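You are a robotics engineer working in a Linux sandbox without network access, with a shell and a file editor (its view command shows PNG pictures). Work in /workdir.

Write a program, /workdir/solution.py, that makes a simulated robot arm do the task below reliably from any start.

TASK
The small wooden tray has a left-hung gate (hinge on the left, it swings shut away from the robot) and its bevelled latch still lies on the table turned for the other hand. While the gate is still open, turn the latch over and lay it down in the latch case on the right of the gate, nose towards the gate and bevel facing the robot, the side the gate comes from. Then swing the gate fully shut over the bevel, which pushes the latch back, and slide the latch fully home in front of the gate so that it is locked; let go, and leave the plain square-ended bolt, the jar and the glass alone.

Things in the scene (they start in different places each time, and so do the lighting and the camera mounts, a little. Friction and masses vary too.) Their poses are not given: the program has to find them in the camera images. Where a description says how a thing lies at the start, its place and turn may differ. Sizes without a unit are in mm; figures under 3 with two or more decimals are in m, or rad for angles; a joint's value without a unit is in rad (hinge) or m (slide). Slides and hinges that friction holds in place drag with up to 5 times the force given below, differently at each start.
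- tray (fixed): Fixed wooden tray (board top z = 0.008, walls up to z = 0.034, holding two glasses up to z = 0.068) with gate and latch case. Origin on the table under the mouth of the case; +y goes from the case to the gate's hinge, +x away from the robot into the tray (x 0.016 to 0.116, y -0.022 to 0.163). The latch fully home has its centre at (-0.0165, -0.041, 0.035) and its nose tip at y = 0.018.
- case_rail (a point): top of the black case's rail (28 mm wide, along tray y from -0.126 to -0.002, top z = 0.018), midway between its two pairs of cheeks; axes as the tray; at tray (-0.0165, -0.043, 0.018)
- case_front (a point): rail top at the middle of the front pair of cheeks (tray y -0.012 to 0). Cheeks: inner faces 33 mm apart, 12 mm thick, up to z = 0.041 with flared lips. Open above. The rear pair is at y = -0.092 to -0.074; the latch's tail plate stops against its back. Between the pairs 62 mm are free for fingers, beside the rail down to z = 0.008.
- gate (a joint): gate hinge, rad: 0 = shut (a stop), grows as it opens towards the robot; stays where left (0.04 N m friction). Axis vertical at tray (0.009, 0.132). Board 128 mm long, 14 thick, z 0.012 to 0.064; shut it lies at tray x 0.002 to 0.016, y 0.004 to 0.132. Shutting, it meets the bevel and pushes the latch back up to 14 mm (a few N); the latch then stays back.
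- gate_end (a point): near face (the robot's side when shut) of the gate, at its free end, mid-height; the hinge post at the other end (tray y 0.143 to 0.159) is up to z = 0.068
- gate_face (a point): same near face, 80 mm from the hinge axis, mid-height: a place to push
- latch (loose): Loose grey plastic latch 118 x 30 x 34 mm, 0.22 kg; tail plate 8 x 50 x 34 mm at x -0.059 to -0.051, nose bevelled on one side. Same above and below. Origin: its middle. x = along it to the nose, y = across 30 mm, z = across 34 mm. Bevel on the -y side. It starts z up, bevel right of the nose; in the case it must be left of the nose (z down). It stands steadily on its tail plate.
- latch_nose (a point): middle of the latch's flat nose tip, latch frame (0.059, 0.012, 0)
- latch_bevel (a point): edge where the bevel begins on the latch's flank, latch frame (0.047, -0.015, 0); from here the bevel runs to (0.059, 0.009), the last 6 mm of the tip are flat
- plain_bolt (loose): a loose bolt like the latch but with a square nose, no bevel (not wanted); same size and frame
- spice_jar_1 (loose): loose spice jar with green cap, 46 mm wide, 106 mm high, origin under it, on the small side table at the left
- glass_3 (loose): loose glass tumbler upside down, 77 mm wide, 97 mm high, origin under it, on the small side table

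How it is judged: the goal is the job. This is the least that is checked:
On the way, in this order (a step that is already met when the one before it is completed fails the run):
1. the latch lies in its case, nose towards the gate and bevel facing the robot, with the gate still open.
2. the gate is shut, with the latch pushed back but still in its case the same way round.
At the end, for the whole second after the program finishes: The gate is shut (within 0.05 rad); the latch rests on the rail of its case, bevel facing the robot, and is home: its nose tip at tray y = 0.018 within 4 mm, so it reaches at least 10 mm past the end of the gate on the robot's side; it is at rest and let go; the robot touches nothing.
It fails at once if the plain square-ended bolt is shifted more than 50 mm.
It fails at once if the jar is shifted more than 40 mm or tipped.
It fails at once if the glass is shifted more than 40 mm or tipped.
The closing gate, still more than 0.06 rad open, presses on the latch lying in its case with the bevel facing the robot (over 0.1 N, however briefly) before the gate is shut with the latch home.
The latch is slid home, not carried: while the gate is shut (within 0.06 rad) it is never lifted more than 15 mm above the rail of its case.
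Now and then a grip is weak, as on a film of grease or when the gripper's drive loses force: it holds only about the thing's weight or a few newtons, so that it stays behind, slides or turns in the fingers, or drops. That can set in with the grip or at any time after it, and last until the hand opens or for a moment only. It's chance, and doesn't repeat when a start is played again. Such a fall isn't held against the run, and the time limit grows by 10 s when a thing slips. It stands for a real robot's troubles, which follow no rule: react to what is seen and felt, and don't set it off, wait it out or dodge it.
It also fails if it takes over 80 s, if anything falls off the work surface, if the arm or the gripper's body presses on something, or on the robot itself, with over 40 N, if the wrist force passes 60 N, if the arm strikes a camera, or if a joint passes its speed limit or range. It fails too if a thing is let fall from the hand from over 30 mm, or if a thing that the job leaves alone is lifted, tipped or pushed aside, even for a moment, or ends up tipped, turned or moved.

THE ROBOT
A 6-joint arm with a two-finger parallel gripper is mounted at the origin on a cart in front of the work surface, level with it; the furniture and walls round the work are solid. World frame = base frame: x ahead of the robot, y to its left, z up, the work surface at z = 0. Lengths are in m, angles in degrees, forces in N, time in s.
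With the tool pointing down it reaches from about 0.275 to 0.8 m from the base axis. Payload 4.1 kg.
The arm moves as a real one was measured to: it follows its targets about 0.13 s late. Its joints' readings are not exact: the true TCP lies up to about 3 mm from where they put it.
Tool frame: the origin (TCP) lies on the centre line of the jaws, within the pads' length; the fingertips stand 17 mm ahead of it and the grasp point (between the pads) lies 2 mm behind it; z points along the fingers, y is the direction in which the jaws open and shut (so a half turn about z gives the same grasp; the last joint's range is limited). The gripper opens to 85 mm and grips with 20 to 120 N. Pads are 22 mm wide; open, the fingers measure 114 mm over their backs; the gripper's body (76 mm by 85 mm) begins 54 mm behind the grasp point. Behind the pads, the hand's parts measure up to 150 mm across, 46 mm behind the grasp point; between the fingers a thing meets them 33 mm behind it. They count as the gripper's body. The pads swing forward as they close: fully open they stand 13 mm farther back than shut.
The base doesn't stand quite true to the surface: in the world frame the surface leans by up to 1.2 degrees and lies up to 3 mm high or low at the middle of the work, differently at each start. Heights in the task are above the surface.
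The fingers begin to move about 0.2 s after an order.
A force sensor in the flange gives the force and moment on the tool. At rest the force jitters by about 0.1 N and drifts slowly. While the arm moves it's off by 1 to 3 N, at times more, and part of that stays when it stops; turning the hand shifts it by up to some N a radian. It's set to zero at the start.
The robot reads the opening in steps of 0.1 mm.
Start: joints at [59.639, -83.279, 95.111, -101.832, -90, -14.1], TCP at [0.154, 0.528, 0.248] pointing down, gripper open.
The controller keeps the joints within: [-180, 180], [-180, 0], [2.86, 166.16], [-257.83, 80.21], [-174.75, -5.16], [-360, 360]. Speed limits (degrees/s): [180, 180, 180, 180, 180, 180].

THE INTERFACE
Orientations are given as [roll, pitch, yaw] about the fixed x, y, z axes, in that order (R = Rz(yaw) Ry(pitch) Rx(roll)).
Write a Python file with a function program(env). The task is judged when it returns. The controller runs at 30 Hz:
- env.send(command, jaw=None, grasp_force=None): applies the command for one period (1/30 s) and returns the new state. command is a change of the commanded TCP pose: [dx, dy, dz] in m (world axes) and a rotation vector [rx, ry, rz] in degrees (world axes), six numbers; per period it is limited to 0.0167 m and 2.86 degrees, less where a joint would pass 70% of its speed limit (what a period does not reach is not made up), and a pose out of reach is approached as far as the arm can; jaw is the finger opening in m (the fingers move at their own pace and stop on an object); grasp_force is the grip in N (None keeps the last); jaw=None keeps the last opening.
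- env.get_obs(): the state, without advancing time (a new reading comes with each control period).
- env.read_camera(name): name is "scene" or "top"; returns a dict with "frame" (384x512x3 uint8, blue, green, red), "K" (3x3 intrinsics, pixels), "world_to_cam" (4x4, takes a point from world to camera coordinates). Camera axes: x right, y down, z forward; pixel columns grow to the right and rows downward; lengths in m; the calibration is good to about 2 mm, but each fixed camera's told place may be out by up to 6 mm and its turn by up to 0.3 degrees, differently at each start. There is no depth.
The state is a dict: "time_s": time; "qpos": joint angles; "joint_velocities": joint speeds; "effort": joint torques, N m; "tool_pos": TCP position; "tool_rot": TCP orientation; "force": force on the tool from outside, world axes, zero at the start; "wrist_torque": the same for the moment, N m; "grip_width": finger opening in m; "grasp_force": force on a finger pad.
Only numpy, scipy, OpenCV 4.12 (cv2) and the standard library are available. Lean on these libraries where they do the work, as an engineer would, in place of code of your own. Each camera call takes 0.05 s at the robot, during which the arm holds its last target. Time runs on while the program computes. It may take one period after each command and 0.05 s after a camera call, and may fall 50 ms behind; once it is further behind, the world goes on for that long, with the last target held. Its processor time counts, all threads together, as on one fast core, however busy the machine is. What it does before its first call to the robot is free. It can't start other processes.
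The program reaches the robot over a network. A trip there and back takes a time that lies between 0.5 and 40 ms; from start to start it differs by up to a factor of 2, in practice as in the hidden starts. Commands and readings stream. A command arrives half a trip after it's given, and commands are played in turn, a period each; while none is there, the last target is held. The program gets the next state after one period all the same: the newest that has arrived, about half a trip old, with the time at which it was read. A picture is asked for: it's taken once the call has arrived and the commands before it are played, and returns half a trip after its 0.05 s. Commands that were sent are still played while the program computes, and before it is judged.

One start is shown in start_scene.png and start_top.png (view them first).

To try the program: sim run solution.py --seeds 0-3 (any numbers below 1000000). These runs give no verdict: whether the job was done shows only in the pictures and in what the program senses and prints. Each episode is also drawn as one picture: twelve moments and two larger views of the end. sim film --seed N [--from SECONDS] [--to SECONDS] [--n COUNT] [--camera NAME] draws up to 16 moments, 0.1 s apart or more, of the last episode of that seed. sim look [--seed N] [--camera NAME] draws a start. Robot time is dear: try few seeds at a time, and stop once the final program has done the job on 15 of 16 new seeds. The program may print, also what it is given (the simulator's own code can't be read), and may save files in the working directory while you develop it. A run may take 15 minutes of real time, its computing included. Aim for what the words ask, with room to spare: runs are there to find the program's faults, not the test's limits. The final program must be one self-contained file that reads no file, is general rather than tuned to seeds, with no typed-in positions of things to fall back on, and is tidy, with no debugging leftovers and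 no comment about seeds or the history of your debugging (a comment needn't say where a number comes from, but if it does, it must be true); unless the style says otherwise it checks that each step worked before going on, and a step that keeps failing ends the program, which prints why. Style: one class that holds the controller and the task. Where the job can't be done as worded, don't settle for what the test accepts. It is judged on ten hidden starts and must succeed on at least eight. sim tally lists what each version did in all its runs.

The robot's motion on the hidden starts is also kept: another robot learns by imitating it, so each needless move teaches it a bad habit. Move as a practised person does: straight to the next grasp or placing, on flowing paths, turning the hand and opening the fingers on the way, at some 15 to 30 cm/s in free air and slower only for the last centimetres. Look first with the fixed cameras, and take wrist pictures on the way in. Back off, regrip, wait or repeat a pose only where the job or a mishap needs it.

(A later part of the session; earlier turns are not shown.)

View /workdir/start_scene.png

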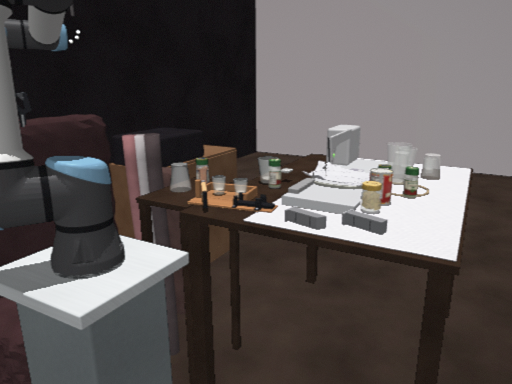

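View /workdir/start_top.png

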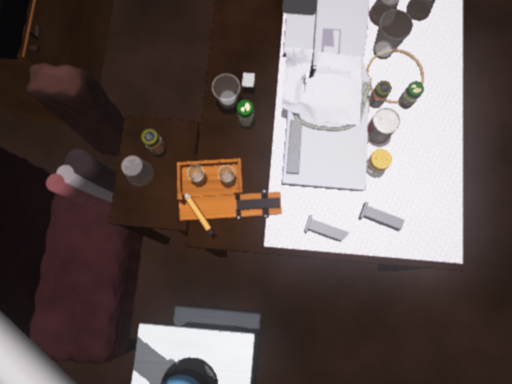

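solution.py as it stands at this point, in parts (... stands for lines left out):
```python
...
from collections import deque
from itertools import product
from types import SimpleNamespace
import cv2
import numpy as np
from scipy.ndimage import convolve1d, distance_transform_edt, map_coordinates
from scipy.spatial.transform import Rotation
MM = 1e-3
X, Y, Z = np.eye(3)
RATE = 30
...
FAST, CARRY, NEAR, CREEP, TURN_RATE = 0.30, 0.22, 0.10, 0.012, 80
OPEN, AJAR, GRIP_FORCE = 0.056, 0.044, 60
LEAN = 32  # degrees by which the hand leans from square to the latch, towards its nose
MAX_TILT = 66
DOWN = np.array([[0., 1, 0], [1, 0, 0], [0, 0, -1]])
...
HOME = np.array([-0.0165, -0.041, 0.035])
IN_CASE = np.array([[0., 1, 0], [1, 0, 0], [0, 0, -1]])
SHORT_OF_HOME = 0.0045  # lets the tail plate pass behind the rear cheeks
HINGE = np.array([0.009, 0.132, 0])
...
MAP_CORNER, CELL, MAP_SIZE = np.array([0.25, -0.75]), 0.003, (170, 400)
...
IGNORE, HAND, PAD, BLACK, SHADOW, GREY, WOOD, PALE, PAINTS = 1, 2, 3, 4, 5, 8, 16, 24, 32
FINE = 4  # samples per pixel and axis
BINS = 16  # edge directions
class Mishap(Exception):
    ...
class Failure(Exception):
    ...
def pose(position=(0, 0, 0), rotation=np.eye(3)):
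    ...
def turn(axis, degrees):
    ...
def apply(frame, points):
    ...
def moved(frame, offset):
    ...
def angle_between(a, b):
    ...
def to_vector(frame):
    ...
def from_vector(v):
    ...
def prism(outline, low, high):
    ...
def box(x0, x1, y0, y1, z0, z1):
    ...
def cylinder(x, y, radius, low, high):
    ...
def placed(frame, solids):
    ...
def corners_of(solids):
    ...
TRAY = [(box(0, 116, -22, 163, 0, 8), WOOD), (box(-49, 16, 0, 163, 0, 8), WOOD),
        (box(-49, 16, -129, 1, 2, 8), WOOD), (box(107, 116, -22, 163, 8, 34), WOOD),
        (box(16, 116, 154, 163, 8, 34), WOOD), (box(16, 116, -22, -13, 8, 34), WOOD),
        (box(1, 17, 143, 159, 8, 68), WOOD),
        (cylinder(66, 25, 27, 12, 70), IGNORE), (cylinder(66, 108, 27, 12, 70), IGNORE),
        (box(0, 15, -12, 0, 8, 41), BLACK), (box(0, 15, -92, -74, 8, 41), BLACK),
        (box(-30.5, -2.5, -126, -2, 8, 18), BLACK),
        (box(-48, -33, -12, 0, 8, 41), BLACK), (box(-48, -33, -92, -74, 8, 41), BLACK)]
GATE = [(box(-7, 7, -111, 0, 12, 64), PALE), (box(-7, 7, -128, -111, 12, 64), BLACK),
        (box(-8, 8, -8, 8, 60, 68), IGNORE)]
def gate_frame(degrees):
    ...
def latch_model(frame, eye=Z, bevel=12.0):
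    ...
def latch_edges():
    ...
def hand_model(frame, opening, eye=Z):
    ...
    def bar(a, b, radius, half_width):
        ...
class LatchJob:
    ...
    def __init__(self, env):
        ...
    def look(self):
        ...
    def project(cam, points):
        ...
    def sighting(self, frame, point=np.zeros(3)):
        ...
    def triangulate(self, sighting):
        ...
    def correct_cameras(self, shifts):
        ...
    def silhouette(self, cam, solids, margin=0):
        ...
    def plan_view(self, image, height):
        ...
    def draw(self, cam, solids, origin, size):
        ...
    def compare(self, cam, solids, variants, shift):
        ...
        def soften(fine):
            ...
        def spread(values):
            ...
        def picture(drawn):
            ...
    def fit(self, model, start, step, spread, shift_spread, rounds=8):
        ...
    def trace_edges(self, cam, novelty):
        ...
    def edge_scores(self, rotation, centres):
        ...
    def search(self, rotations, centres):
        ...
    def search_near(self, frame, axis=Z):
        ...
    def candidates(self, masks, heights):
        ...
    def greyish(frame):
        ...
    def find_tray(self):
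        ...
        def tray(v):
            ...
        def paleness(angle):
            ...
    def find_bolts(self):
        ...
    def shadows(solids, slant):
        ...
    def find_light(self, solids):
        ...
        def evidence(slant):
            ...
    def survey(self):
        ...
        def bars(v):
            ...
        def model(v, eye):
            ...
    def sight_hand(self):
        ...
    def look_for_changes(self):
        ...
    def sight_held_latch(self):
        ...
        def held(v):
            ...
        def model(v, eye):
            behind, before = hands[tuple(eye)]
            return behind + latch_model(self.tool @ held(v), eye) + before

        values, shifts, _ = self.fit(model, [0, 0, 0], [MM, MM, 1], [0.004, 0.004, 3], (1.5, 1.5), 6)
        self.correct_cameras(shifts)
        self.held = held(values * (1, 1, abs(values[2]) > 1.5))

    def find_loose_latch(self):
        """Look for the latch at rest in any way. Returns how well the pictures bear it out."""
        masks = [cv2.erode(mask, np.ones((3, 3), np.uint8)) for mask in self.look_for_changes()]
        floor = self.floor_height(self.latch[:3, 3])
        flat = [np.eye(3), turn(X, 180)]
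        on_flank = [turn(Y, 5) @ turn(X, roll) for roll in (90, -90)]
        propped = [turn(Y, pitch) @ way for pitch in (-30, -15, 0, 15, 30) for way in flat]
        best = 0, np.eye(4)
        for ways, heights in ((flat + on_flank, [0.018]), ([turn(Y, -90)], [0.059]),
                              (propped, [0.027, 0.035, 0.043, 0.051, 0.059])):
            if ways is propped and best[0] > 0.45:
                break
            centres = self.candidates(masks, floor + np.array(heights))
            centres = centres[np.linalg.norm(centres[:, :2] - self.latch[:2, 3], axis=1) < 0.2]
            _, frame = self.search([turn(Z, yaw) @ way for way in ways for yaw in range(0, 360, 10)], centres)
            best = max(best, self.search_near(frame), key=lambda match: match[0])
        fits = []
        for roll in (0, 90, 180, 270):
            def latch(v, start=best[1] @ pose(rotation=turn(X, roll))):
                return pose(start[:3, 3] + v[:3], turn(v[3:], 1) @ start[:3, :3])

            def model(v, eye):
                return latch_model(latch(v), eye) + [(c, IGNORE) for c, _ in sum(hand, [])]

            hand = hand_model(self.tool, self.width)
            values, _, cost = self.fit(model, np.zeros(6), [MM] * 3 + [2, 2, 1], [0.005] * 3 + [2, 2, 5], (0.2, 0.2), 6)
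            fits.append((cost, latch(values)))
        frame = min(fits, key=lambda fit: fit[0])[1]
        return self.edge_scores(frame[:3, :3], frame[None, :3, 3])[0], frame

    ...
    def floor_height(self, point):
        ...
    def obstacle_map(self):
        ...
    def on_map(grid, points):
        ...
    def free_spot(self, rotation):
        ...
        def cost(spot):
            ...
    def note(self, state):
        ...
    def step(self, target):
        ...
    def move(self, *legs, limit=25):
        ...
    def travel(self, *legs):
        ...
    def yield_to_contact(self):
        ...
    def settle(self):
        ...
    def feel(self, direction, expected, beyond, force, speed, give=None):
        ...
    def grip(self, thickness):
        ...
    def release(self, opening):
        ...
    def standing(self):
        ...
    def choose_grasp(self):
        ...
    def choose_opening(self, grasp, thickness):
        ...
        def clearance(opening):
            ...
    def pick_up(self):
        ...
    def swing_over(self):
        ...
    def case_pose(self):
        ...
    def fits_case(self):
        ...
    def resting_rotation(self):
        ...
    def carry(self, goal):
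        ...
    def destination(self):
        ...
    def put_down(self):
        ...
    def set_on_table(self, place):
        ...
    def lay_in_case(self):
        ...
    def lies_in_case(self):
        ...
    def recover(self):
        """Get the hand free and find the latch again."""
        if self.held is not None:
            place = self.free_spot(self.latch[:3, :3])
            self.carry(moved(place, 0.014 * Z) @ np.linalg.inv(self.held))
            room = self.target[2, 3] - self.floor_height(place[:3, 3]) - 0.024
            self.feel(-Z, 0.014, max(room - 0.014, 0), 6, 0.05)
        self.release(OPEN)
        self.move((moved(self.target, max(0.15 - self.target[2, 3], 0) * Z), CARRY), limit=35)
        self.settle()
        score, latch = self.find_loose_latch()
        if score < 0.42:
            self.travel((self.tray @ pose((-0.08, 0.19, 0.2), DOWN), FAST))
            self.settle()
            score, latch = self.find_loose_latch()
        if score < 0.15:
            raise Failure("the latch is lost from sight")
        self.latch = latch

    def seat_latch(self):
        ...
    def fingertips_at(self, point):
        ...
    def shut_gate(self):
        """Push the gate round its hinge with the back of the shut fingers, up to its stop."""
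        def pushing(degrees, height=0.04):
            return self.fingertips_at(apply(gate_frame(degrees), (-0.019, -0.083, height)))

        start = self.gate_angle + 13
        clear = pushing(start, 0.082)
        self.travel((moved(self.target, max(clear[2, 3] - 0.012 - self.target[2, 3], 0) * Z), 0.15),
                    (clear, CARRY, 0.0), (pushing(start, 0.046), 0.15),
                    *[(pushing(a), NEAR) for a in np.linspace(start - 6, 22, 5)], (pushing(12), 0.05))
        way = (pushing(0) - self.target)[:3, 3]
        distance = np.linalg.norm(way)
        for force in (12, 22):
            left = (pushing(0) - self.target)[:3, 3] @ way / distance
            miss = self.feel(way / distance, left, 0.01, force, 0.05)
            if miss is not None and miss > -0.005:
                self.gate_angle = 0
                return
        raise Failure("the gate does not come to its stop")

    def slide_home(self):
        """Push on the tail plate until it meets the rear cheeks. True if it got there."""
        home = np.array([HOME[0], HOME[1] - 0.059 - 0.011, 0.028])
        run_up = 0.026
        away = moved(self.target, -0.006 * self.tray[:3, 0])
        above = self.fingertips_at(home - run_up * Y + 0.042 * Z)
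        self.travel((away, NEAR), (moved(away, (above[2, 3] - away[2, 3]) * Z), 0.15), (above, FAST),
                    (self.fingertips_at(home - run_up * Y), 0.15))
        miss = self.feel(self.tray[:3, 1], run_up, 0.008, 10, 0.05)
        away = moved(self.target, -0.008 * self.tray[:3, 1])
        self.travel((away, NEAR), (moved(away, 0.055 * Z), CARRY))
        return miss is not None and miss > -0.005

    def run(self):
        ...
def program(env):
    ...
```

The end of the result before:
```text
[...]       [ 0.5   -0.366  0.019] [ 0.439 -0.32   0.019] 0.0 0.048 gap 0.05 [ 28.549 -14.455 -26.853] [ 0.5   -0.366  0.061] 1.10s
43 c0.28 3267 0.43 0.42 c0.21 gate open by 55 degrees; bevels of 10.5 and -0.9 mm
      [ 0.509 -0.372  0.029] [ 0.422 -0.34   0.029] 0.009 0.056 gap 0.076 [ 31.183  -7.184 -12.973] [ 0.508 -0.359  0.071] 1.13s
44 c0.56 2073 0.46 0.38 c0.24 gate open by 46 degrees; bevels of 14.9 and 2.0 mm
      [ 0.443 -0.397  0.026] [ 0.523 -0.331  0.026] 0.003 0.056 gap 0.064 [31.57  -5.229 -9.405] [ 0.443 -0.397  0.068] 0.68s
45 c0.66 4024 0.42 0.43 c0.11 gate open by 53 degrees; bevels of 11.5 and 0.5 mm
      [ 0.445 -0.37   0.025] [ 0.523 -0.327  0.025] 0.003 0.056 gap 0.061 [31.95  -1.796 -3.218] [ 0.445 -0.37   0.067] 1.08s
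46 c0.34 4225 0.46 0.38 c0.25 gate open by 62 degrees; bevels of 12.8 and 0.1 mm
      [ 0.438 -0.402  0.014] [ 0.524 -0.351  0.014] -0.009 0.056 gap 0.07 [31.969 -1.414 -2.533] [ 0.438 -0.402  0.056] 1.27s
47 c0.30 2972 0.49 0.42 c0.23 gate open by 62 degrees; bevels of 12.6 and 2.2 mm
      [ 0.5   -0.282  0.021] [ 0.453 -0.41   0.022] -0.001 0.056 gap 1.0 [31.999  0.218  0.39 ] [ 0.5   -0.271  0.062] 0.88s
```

```bash
cd /workdir; cat > devtail.py <<'E'

import pickle
np.set_printoptions(precision=1,suppress=True,linewidth=200)
class Dev(LatchJob):
    def __init__(s,env):
        s.log=[];s.shots=[];s.ph='';s.target=np.eye(4);super().__init__(env)
    def note(s,st): super().note(st);s.log.append((s.ph,s.target[:3,3].copy(),st))
    def look(s):
        super().look();s.shots.append(dict(ph=s.ph,cams=[{k:v for k,v in vars(c).items() if k!='edges'} for c in s.cameras],me={k:v for k,v in vars(s).items() if k not in('env','log','shots','cameras')}))
    def fit(s,*a):
        r=super().fit(*a)
        if s.ph!='survey': print('    fit',r[0],r[1].ravel(),'c%.2f'%r[2])
        return r
    def feel(s,*a,**k):
        p=s.target[:3,3].copy();n=len(s.log);r=super().feel(*a,**k);print('    feel',r and round(r*1e3,1),(s.target[:3,3]-p)*1e3,s.forces[-1]-s.log[n][2]['force']);return r
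def wrap(n):
    f=getattr(LatchJob,n)
    def g(s,*a,**k):
        s.ph=n;t=s.state['time_s'];r=f(s,*a,**k)
        print('%.1f-%.1f %s'%(t,s.state['time_s'],n),*( [s.held[:3,3]*1e3,'w%.1f'%(s.width*1e3)] if s.held is not None else []),*([r[0],r[1][:3,3]*1e3,r[1][:3,0],r[1][:3,2]] if n=='find_loose_latch' else []));return r
    setattr(Dev,n,g)
for n in 'survey sight_hand grip sight_held_latch set_on_table swing_over lay_in_case shut_gate slide_home recover find_loose_latch carry'.split(): wrap(n)
def program(env):
    j=Dev(env)
    try: j.run()
    finally:
        n=str(int(abs(j.cameras[0].matrix[0,3])*1e4));print('ID',n);pickle.dump((j.log,j.shots),open('/workdir/data/r_%s.pkl'%n,'wb'))
E
cat > dev.sh <<'E'
cat solution.py devtail.py $2 > dev.py; sim run dev.py --seeds $1 | tee dev.log
python3 - <<'P'
import re,os
for s,n in re.findall(r"seed (\d+): .*?ID (\d+)",open('dev.log').read(),re.S): os.rename(f'data/r_{n}.pkl',f'data/run{s}.pkl')
P
E
bash dev.sh 0-1
```

```text
seed 0: ran (23.27 s, 1.21 s of it while the program computed)
  peaks (forces smoothed over 0.04 s; joint_speed as a share of its limit): {'wrist_N': 26.16, 'joint_speed': 0.5}
  printed:
    gate open by 59 degrees; bevels of 11.7 and 0.3 mm
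    0.0-0.1 survey
        fit [] [ 0.8 -0.   2.6 -0.4] c0.39
    4.9-5.0 sight_hand
    5.8-6.3 grip [-5.3  0.   6.7] w29.2
    6.3-8.2 carry [-5.3  0.   6.7] w29.2
        fit [ 0.  -0.   1.5] [ 0.2 -0.3 -0.3 -0. ] c0.31
    8.2-8.3 sight_held_latch [-4.2  0.   6. ] w29.2
        feel -3.0 [ 0.  0. -7.] [-2.7  2.1 11.8]
    8.3-9.4 set_on_table
    11.2-11.7 grip [3.1 0.  3.1] w29.3
    9.4-11.7 swing_over [3.1 0.  3.1] w29.3
    11.7-13.5 carry [3.1 0.  3.1] w29.3
        fit [ 0.  -0.   0.7] [ 0.3 -0.8  0.1 -0.1] c0.15
    13.5-13.6 sight_held_latch [5.  0.  1.6] w29.3
        feel -1.3 [  0.    0.  -30.7] [-2.7  3.  16.4]
    13.6-15.5 lay_in_case
        feel -2.5 [13.6 -7.   0. ] [-17.5   5.5  14.5]
    15.5-19.0 shut_gate
        feel -1.8 [ 3.6 24.   0. ] [ -1.1 -15.6  -2.3]
    19.0-22.0 slide_home
    the gate is shut and the latch is home
    ID 2651738
seed 1: ran (22.99 s, 1.21 s of it while the program computed)
  peaks (forces smoothed over 0.04 s; joint_speed as a share of its limit): {'wrist_N': 30.84, 'joint_speed': 0.64}
  printed:
    gate open by 48 degrees; bevels of 13.5 and 1.1 mm
    0.0-0.1 survey
        fit [] [-1.5  2.1  1.1 -0.1] c0.35
    4.6-4.7 sight_hand
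    5.5-6.0 grip [-5.4  0.   6.7] w29.2
    6.0-7.8 carry [-5.4  0.   6.7] w29.2
        fit [-0.  -0.  -0.1] [-0.5 -0.3  0.1  0.6] c0.29
    7.8-8.0 sight_held_latch [-5.4  0.   4.7] w29.2
        feel -1.1 [  0.    0.  -11.5] [-1.8  2.8  8.1]
    8.0-9.0 set_on_table
    10.8-11.3 grip [3.1 0.  3.1] w29.2
    9.0-11.3 swing_over [3.1 0.  3.1] w29.2
    11.3-13.1 carry [3.1 0.  3.1] w29.2
        fit [-0.   0.   0.6] [ 0.4 -0.2 -0.1 -0.5] c0.16
    13.1-13.2 sight_held_latch [3.1 0.  3.3] w29.2
        feel -0.3 [  0.    0.  -31.7] [-2.2  1.9 12.5]
    13.2-15.1 lay_in_case
        feel -0.6 [16.9 -3.3  0. ] [-22.8  -0.4  17.9]
    15.1-18.5 shut_gate
        feel 0.3 [-3.5 26.   0. ] [  5.2 -15.5  -4.3]
    18.5-21.7 slide_home
    the gate is shut and the latch is home
    ID 2656414
seed 0 drawn, picture: /workdir/pics/film_52_0.png
seed 1 drawn, picture: /workdir/pics/film_52_1.png
2 run
```

View /workdir/pics/film_52_0.png

```bash
cd /workdir; cat > plot.py <<'E'
import pickle,sys,cv2,numpy as np
T=[]
for s in sys.argv[1:]:
    log,_=pickle.load(open(f'data/run{s}.pkl','rb'))
    im=np.full((420,1900,3),255,'u1');t=np.array([l[2]['time_s'] for l in log]);k=1880/t[-1]
    for v in range(-30,31,10): cv2.line(im,(0,210-6*v),(1900,210-6*v),(220,220,220))
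    def pl(v,c): cv2.polylines(im,[np.c_[t*k,210-6*np.array(v)].astype('i4')],False,c)
    F=np.array([l[2]['force'] for l in log]);P=np.array([l[2]['tool_pos'] for l in log])
    for i,c in enumerate([(0,0,255),(0,160,0),(255,0,0)]): pl(F[:,i],c)
    pl([l[2]['grip_width']*300 for l in log],(200,0,200));pl([l[2]['grasp_force']/2.5 for l in log],(0,160,220));pl([l[2]['wrist_torque'][0]*10 for l in log],(200,200,0))
    pl(np.r_[0,np.linalg.norm(np.diff(P,axis=0),axis=1)/np.maximum(np.diff(t),.01)]*50-34,(0,0,0))
    for x in range(int(t[-1])+1): cv2.putText(im,str(x),(int(x*k),12),0,.4,(0,0,0))
    for i in range(1,len(log)):
        if log[i][0]!=log[i-1][0]: cv2.putText(im,log[i][0][:9],(int(t[i]*k),26+12*(i%3)),0,.4,(0,0,0))
    T.append(im)
cv2.imwrite('z.png',np.vstack(T))
E
python3 plot.py 0 1
```

View /workdir/z.png

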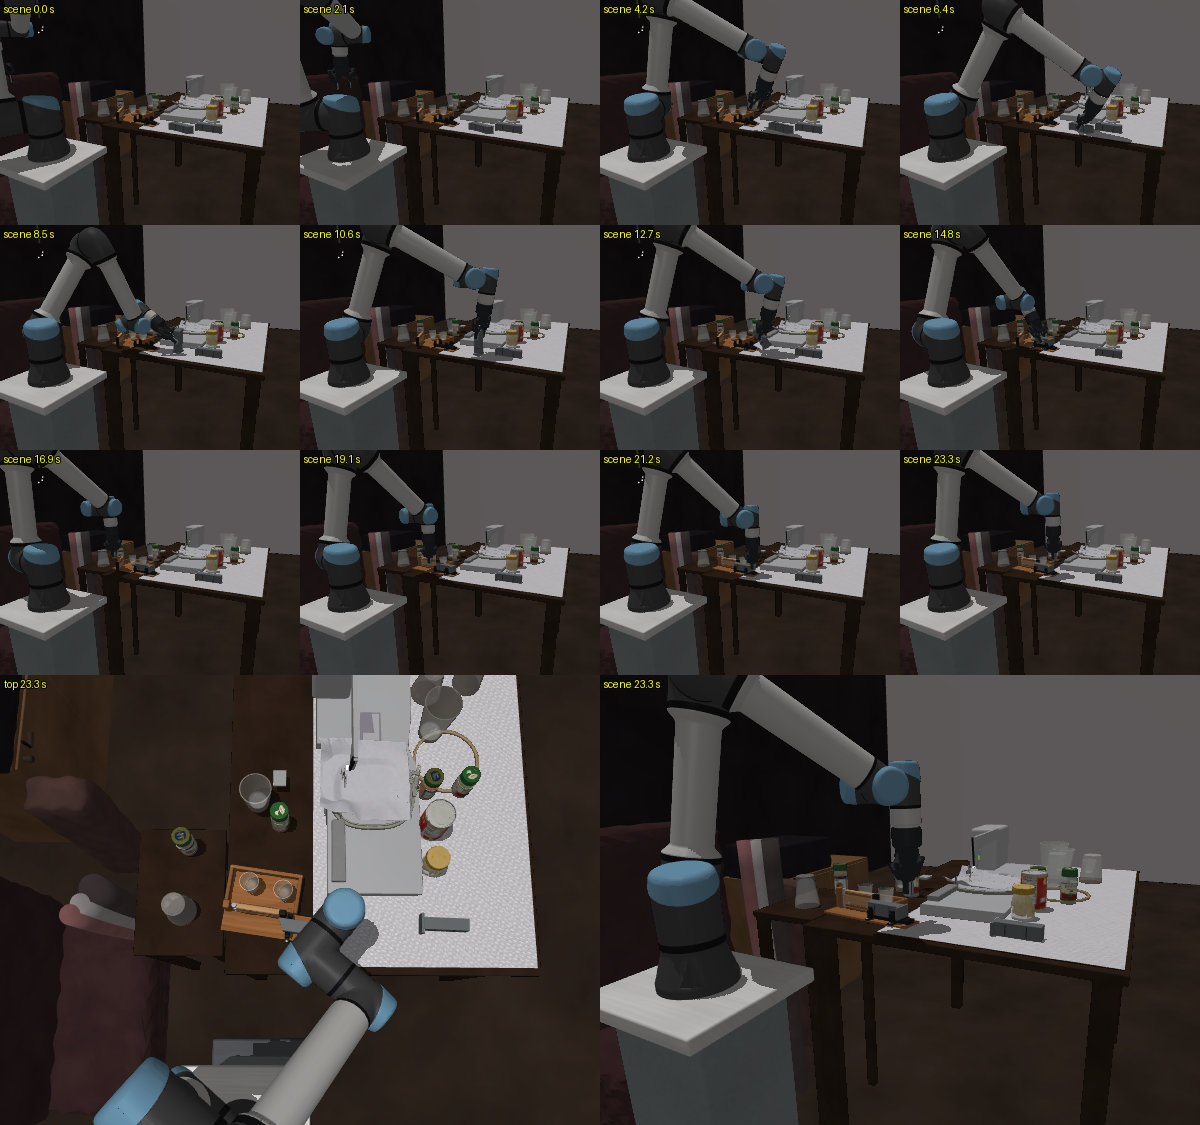

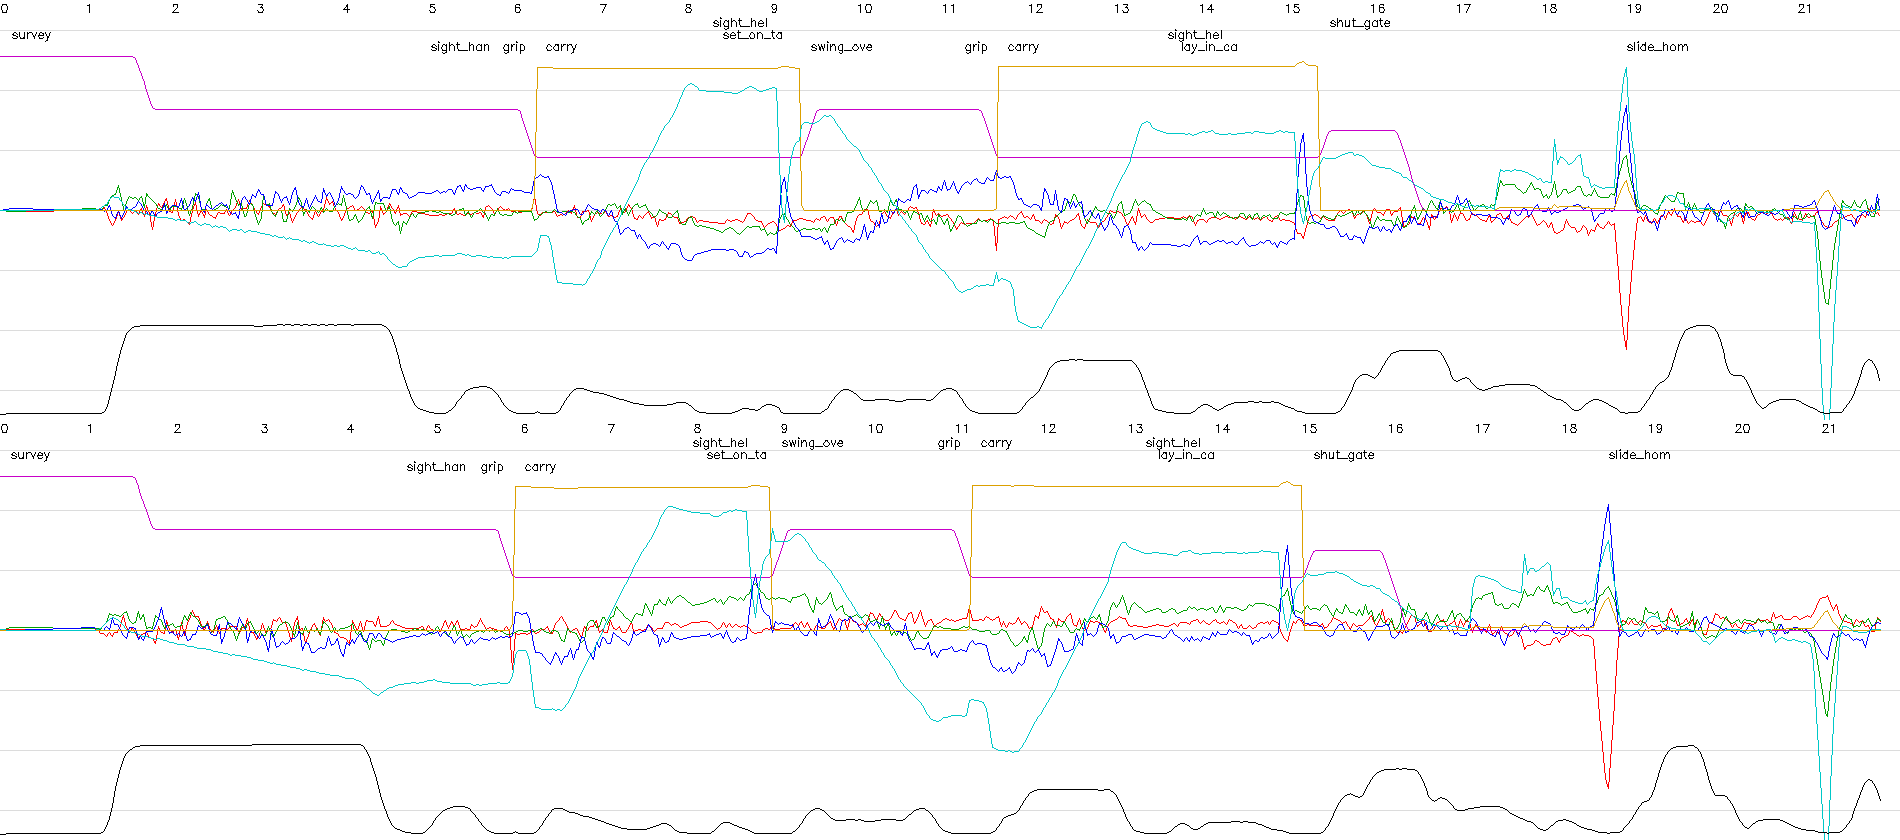

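```bash
cd /workdir; sed -i 's/for force in (12, 22)/for force in (7, 16)/; s/height=0.04)/height=0.045)/; s/pushing(start, 0.046)/pushing(start, 0.05)/; s/run_up, 0.008, 10, 0.05/run_up, 0.008, 8, 0.05/' solution.py; bash dev.sh 6,7,9,18,20,25,35,40 | grep -v -e carry -e swing -e drawn -e survey; sim tally
```

```text
seed 6: ran (24.49 s, 1.55 s of it while the program computed)
  peaks (forces smoothed over 0.04 s; joint_speed as a share of its limit): {'wrist_N': 23.7, 'joint_speed': 0.56}
  printed:
    gate open by 63 degrees; bevels of 12.7 and 0.9 mm
        fit [] [ 2.   0.  -0.4 -1.8] c0.31
    5.5-5.6 sight_hand
    6.5-7.0 grip [-5.3  0.   6.7] w29.2
        fit [ 0. -0. -0.] [-0.6 -0.2 -0.1  0.2] c0.22
    8.9-9.1 sight_held_latch [-4.3  0.   5.3] w29.2
        feel -0.9 [  0.   0. -12.] [-0.5  1.8  8.1]
    9.1-10.1 set_on_table
    11.9-12.4 grip [3.1 0.  3.1] w29.2
        fit [0.  0.  0.2] [-0.1 -0.1  0.1  0. ] c0.15
    14.3-14.4 sight_held_latch [4.4 0.  3.8] w29.2
        feel -0.5 [  0.    0.  -31.5] [-1.   1.  12.2]
    14.4-16.3 lay_in_case
        feel -0.4 [16.2 -6.2  0. ] [-15.2   3.7  13.3]
    16.3-20.0 shut_gate
        feel 0.5 [ 0.9 26.5  0. ] [  0.7 -11.8  -2.8]
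    20.0-23.2 slide_home
    the gate is shut and the latch is home
    ID 2592763
seed 7: ran (22.87 s, 1.16 s of it while the program computed)
  peaks (forces smoothed over 0.04 s; joint_speed as a share of its limit): {'wrist_N': 23.22, 'joint_speed': 0.47}
  printed:
    gate open by 49 degrees; bevels of 11.2 and -1.6 mm
        fit [] [0.4 0.1 0.5 1.1] c0.51
    4.8-4.9 sight_hand
    5.7-6.0 grip [-5.3  0.   6.7] w29.2
        fit [-0.  -0.   1.4] [-0.  -0.4  0.3  0.4] c0.25
    7.9-8.1 sight_held_latch [-6.5  0.   5.5] w29.0
        feel -1.9 [  0.    0.  -12.3] [-1.7  1.9 10.3]
    8.1-9.0 set_on_table
    10.8-11.3 grip [3.1 0.  3.2] w29.2
        fit [-0.   0.   0.7] [ 0.1 -0.3 -0.1 -0.5] c0.14
    13.1-13.3 sight_held_latch [1.8 0.  4.2] w29.2
        feel 0.4 [  0.    0.  -32.4] [-1.   1.4 12. ]
    13.3-15.2 lay_in_case
        feel -2.1 [14.4 -6.3  0. ] [-15.8   3.2  13.1]
    15.2-18.4 shut_gate
        feel 0.1 [ 2.1 26.   0. ] [ -0.4 -11.5  -2.3]
    18.4-21.6 slide_home
    the gate is shut and the latch is home
    ID 2507392
seed 9: ran (24.06 s, 1.44 s of it while the program computed)
  peaks (forces smoothed over 0.04 s; joint_speed as a share of its limit): {'wrist_N': 21.0, 'joint_speed': 0.65}
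  printed:
    gate open by 57 degrees; bevels of 11.2 and -0.3 mm
        fit [] [ 0.6 -1.4 -0.1 -0.8] c0.43
    5.2-5.4 sight_hand
    6.2-6.6 grip [-5.4  0.   6.7] w29.2
        fit [-0.  -0.  -0.3] [-0.9 -0.5 -0.2 -0.1] c0.29
    8.5-8.6 sight_held_latch [-5.9  0.   4.8] w29.2
        feel 0.1 [  0.    0.  -14.8] [-0.6  2.1  7.7]
    8.6-9.8 set_on_table
    11.6-12.1 grip [3.1 0.  3.1] w29.2
        fit [ 0. -0.  0.] [ 0.5 -0.5 -0.2 -0.2] c0.16
    14.1-14.2 sight_held_latch [4.2 0.  1.9] w29.2
        feel -1.1 [  0.    0.  -30.9] [-2.5  3.8 13.3]
    14.2-16.1 lay_in_case
        feel -0.6 [16.7 -4.2  0. ] [-14.9   0.7  11.3]
    16.1-19.6 shut_gate
        feel 0.4 [-2.2 26.3  0. ] [  5.6 -14.   -5.8]
    19.6-22.7 slide_home
    the gate is shut and the latch is home
    ID 2705503
seed 18: ran (23.62 s, 1.28 s of it while the program computed)
  peaks (forces smoothed over 0.04 s; joint_speed as a share of its limit): {'wrist_N': 21.05, 'joint_speed': 0.43}
  printed:
    gate open by 62 degrees; bevels of 12.6 and 0.9 mm
        fit [] [-1.7  0.4  2.7  0.3] c0.43
    5.1-5.2 sight_hand
    6.0-6.4 grip [-5.3  0.   6.7] w29.2
        fit [ 0.  -0.   0.1] [ 0.3 -0.9 -0.5  0.1] c0.25
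    8.3-8.5 sight_held_latch [-3.6  0.   6.3] w29.2
        feel -1.7 [  0.    0.  -10.6] [-2.2  1.1  8.7]
    8.5-9.5 set_on_table
    11.3-11.8 grip [3.1 0.  3.1] w29.2
        fit [0.  0.  0.1] [ 0.5 -0.1  0.1 -0.4] c0.16
    13.6-13.8 sight_held_latch [5.1 0.  4. ] w29.2
        feel -0.0 [  0.   0. -32.] [-1.9  2.2 12.5]
    13.8-15.7 lay_in_case
        feel -2.0 [14.2 -6.9  0. ] [-13.4   4.3  10. ]
    15.7-19.3 shut_gate
        feel -0.1 [ 3.2 25.7  0. ] [ -1.6 -10.8  -1.6]
    19.3-22.3 slide_home
    the gate is shut and the latch is home
    ID 2713707
seed 20: ran (40.03 s, 2.72 s of it while the program computed)
  peaks (forces smoothed over 0.04 s; joint_speed as a share of its limit): {'wrist_N': 21.03, 'joint_speed': 0.5}
  printed:
    gate open by 51 degrees; bevels of 16.0 and 4.6 mm
        fit [] [ 3.5  0.4  2.3 -1.4] c0.39
    5.3-5.4 sight_hand
    6.3-6.8 grip [-5.3  0.   6.7] w29.3
        fit [ 0.  -0.  -0.6] [-0.6 -0.1 -0.2  0.6] c0.29
    8.7-8.8 sight_held_latch [-4.4  0.   4.6] w29.3
        feel -2.2 [  0.   0. -10.] [-1.3  2.1 10.7]
    8.8-9.7 set_on_table
    11.5-12.0 grip [3.1 0.  3.1] w29.2
        fit [-0.   0.  -0.5] [-0.  -0.  -0.3 -0.1] c0.22
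    13.8-14.0 sight_held_latch [2.6 0.  3.3] w29.2
        feel -17.7 [  0.    0.  -14.3] [-2.9  4.  20.9]
    the latch caught on the cheeks
        feel -16.4 [  0.    0.  -15.6] [-0.6  3.3 17.5]
    the latch caught on the cheeks
        feel -14.9 [ -1.1  -0.  -17.1] [-10.4   9.2  23.7]
    the latch caught on the cheeks
        feel -27.2 [ 0.1  0.  -4.8] [7.7 2.1 7. ]
    the latch caught on the cheeks
    17.9 s: the latch does not go into its case
        feel -14.0 [ 0.  0. -0.] [-1.   3.6 14.2]
        fit [ 0.   0.  -0.  -1.1  3.  -1.1] [ 0.1  0.2 -0.  -0. ] c0.25
        fit [ 0.   0.  -0.  -2.7  3.  -3.2] [-0.1  0.1  0.3 -0. ] c0.39
        fit [ 0.  -0.  -0.  -0.7  2.5 -1. ] [-0.2 -0.1  0.  -0.1] c0.33
        fit [ 0.   0.  -0.  -2.3  3.6 -3.3] [-0.2  0.   0.4 -0. ] c0.39
    20.9-21.0 find_loose_latch 0.23121507 [ 512.4 -319.1   23. ] [ 0.  1. -0.] [-0.1 -0.  -1. ]
        fit [ 0.  -0.   0.  -1.   8.7  0.2] [-0.1 -0.1 -0.1  0.6] c0.32
        fit [ 0.  -0.  -0.  -2.4  4.2 -0.1] [-0.2  0.1  0.2  0.1] c0.39
        fit [ 0.  -0.  -0.  -1.1  6.6 -0. ] [-0.1 -0.2  0.1  0.3] c0.40
        fit [ 0.  -0.  -0.  -1.8  4.3  0.3] [-0.2  0.1  0.3 -0.2] c0.42
    23.6-23.8 find_loose_latch 0.3385738 [ 513.1 -318.9   25.3] [ 0.  1. -0.] [-0.2 -0.  -1. ]
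    17.9-23.8 recover
        fit [] [-0.3 -0.1  0.2 -0.1] c0.37
    26.3-26.4 sight_hand
    27.2-27.7 grip [5.8 0.  6.8] w30.6
        fit [0.  0.  2.5] [ 0.5  0.1 -0.2 -0.1] c0.24
    29.3-29.4 sight_held_latch [5.9 0.  8.5] w30.6
        feel -14.7 [ -0.   -0.  -17.3] [-13.1   2.3  10.1]
    the latch caught on the cheeks
        feel -4.6 [  0.    0.  -27.4] [-3.8 -0.6 15.5]
    29.4-32.2 lay_in_case
        feel -1.0 [16.  -5.2  0. ] [-11.5   4.6   9. ]
    32.2-35.6 shut_gate
        feel 0.5 [-0.4 26.5  0. ] [  1.3 -11.3  -4.6]
    35.6-38.7 slide_home
    the gate is shut and the latch is home
    ID 2581347
seed 25: ran (23.57 s, 1.65 s of it while the program computed)
  peaks (forces smoothed over 0.04 s; joint_speed as a share of its limit): {'wrist_N': 21.33, 'joint_speed': 0.59}
  printed:
    gate open by 42 degrees; bevels of 26.7 and -0.2 mm
        fit [] [1.3 2.1 2.5 1.8] c0.29
    5.2-5.3 sight_hand
    6.2-6.7 grip [-5.4  0.   6.7] w29.2
        fit [ 0.  -0.  -0.8] [-0.4 -0.3 -0.1  0.3] c0.21
    8.5-8.7 sight_held_latch [-4.8  0.   4.9] w29.2
        feel -1.6 [  0.    0.  -11.4] [-0.2  2.8  9.3]
    8.7-9.6 set_on_table
    11.4-11.9 grip [3.1 0.  3.1] w29.2
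        fit [ 0.   0.  -0.5] [ 0.2  0.  -0.1 -0.3] c0.14
    13.7-13.8 sight_held_latch [3.5 0.  4.3] w29.2
        feel 0.3 [  0.5  -0.  -32.3] [-2.6  2.7 15.6]
    13.8-15.8 lay_in_case
        feel -0.3 [16.3 -6.4  0. ] [-14.9   3.1  11.2]
    15.8-19.1 shut_gate
        feel 0.9 [ 1.2 26.9  0. ] [  2.  -13.   -4.8]
    19.1-22.2 slide_home
    the gate is shut and the latch is home
    ID 2534781
seed 35: ran (23.35 s, 1.42 s of it while the program computed)
  peaks (forces smoothed over 0.04 s; joint_speed as a share of its limit): {'wrist_N': 20.57, 'joint_speed': 0.66}
  printed:
    gate open by 45 degrees; bevels of 16.0 and 4.2 mm
        fit [] [1.  0.7 3.2 0.3] c0.37
    5.2-5.3 sight_hand
    6.2-6.6 grip [-5.3  0.   6.7] w29.2
        fit [ 0.  -0.   0.6] [-0.  -0.1 -0.   0.3] c0.26
    8.5-8.6 sight_held_latch [-4.2  0.   5.2] w29.2
        feel -0.8 [  0.   0. -12.] [-1.1  2.1  7.1]
    8.6-9.6 set_on_table
    11.4-11.9 grip [3.1 0.  3.1] w29.2
        fit [ 0.  -0.   0.6] [ 0.1 -0.3 -0.4  0.3] c0.17
    13.8-13.9 sight_held_latch [3.4 0.  1.7] w29.2
        feel -0.7 [  0.    0.  -31.3] [-2.6  2.6 15.8]
    13.9-15.8 lay_in_case
        feel -1.4 [16.1 -3.2  0. ] [-13.6   1.8  10.2]
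    15.8-19.1 shut_gate
        feel -1.6 [-3.3 24.2  0. ] [  3.  -14.   -2.5]
    19.1-22.0 slide_home
    the gate is shut and the latch is home
    ID 2597207
seed 40: ran (24.12 s, 1.77 s of it while the program computed)
  peaks (forces smoothed over 0.04 s; joint_speed as a share of its limit): {'wrist_N': 23.53, 'joint_speed': 0.46}
  printed:
    gate open by 57 degrees; bevels of 9.3 and 0.8 mm
        fit [] [ 2.1  3.9 -0.5 -2.3] c0.33
    5.5-5.7 sight_hand
    6.7-7.2 grip [-5.3  0.   6.7] w29.2
        fit [ 0.  -0.  -0.4] [ 0.2 -0.2 -0.1  0. ] c0.24
    9.1-9.3 sight_held_latch [-4.7  0.   6.6] w29.2
        feel -2.7 [  0.    0.  -10.9] [-1.   2.7 12.6]
    9.3-10.1 set_on_table
    11.9-12.4 grip [3.1 0.  3.1] w29.2
        fit [ 0.   0.  -1.1] [ 0.6 -0.2  0.3 -0.2] c0.16
    14.2-14.4 sight_held_latch [5.2 0.  4. ] w29.2
        feel -1.5 [  0.    0.  -30.5] [-3.2  3.7 16.9]
    14.4-16.2 lay_in_case
        feel -1.3 [14.8 -7.3  0. ] [-15.8   4.9  11.8]
    16.2-19.7 shut_gate
        feel 0.4 [ 3.4 26.2  0. ] [ -1.  -14.1  -2.4]
    19.7-22.8 slide_home
    the gate is shut and the latch is home
    ID 2251464
8 run
version 1, grab.py: 20 runs, on seeds 0-19; peak wrist force 0 N, highest fall 0 mm, largest shift of a thing to be left alone 0 mm
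version 2, hover.py: 2 runs, on seeds 0-1; peak wrist force 1 N, highest fall 0 mm, largest shift of a thing to be left alone 0 mm
version 3, grab.py: 28 runs, on seeds 20-47; peak wrist force 0 N, highest fall 0 mm, largest shift of a thing to be left alone 0 mm
version 4, dev.py: 2 runs, on seeds 0-1; peak wrist force 31 N, highest fall 0 mm, largest shift of a thing to be left alone 0 mm
version 5, dev.py: 8 runs, on seeds 6-7,9,18,20,25,35,40; peak wrist force 24 N, highest fall 1 mm, largest shift of a thing to be left alone 0 mm
The program as it stands hasn't run.
```

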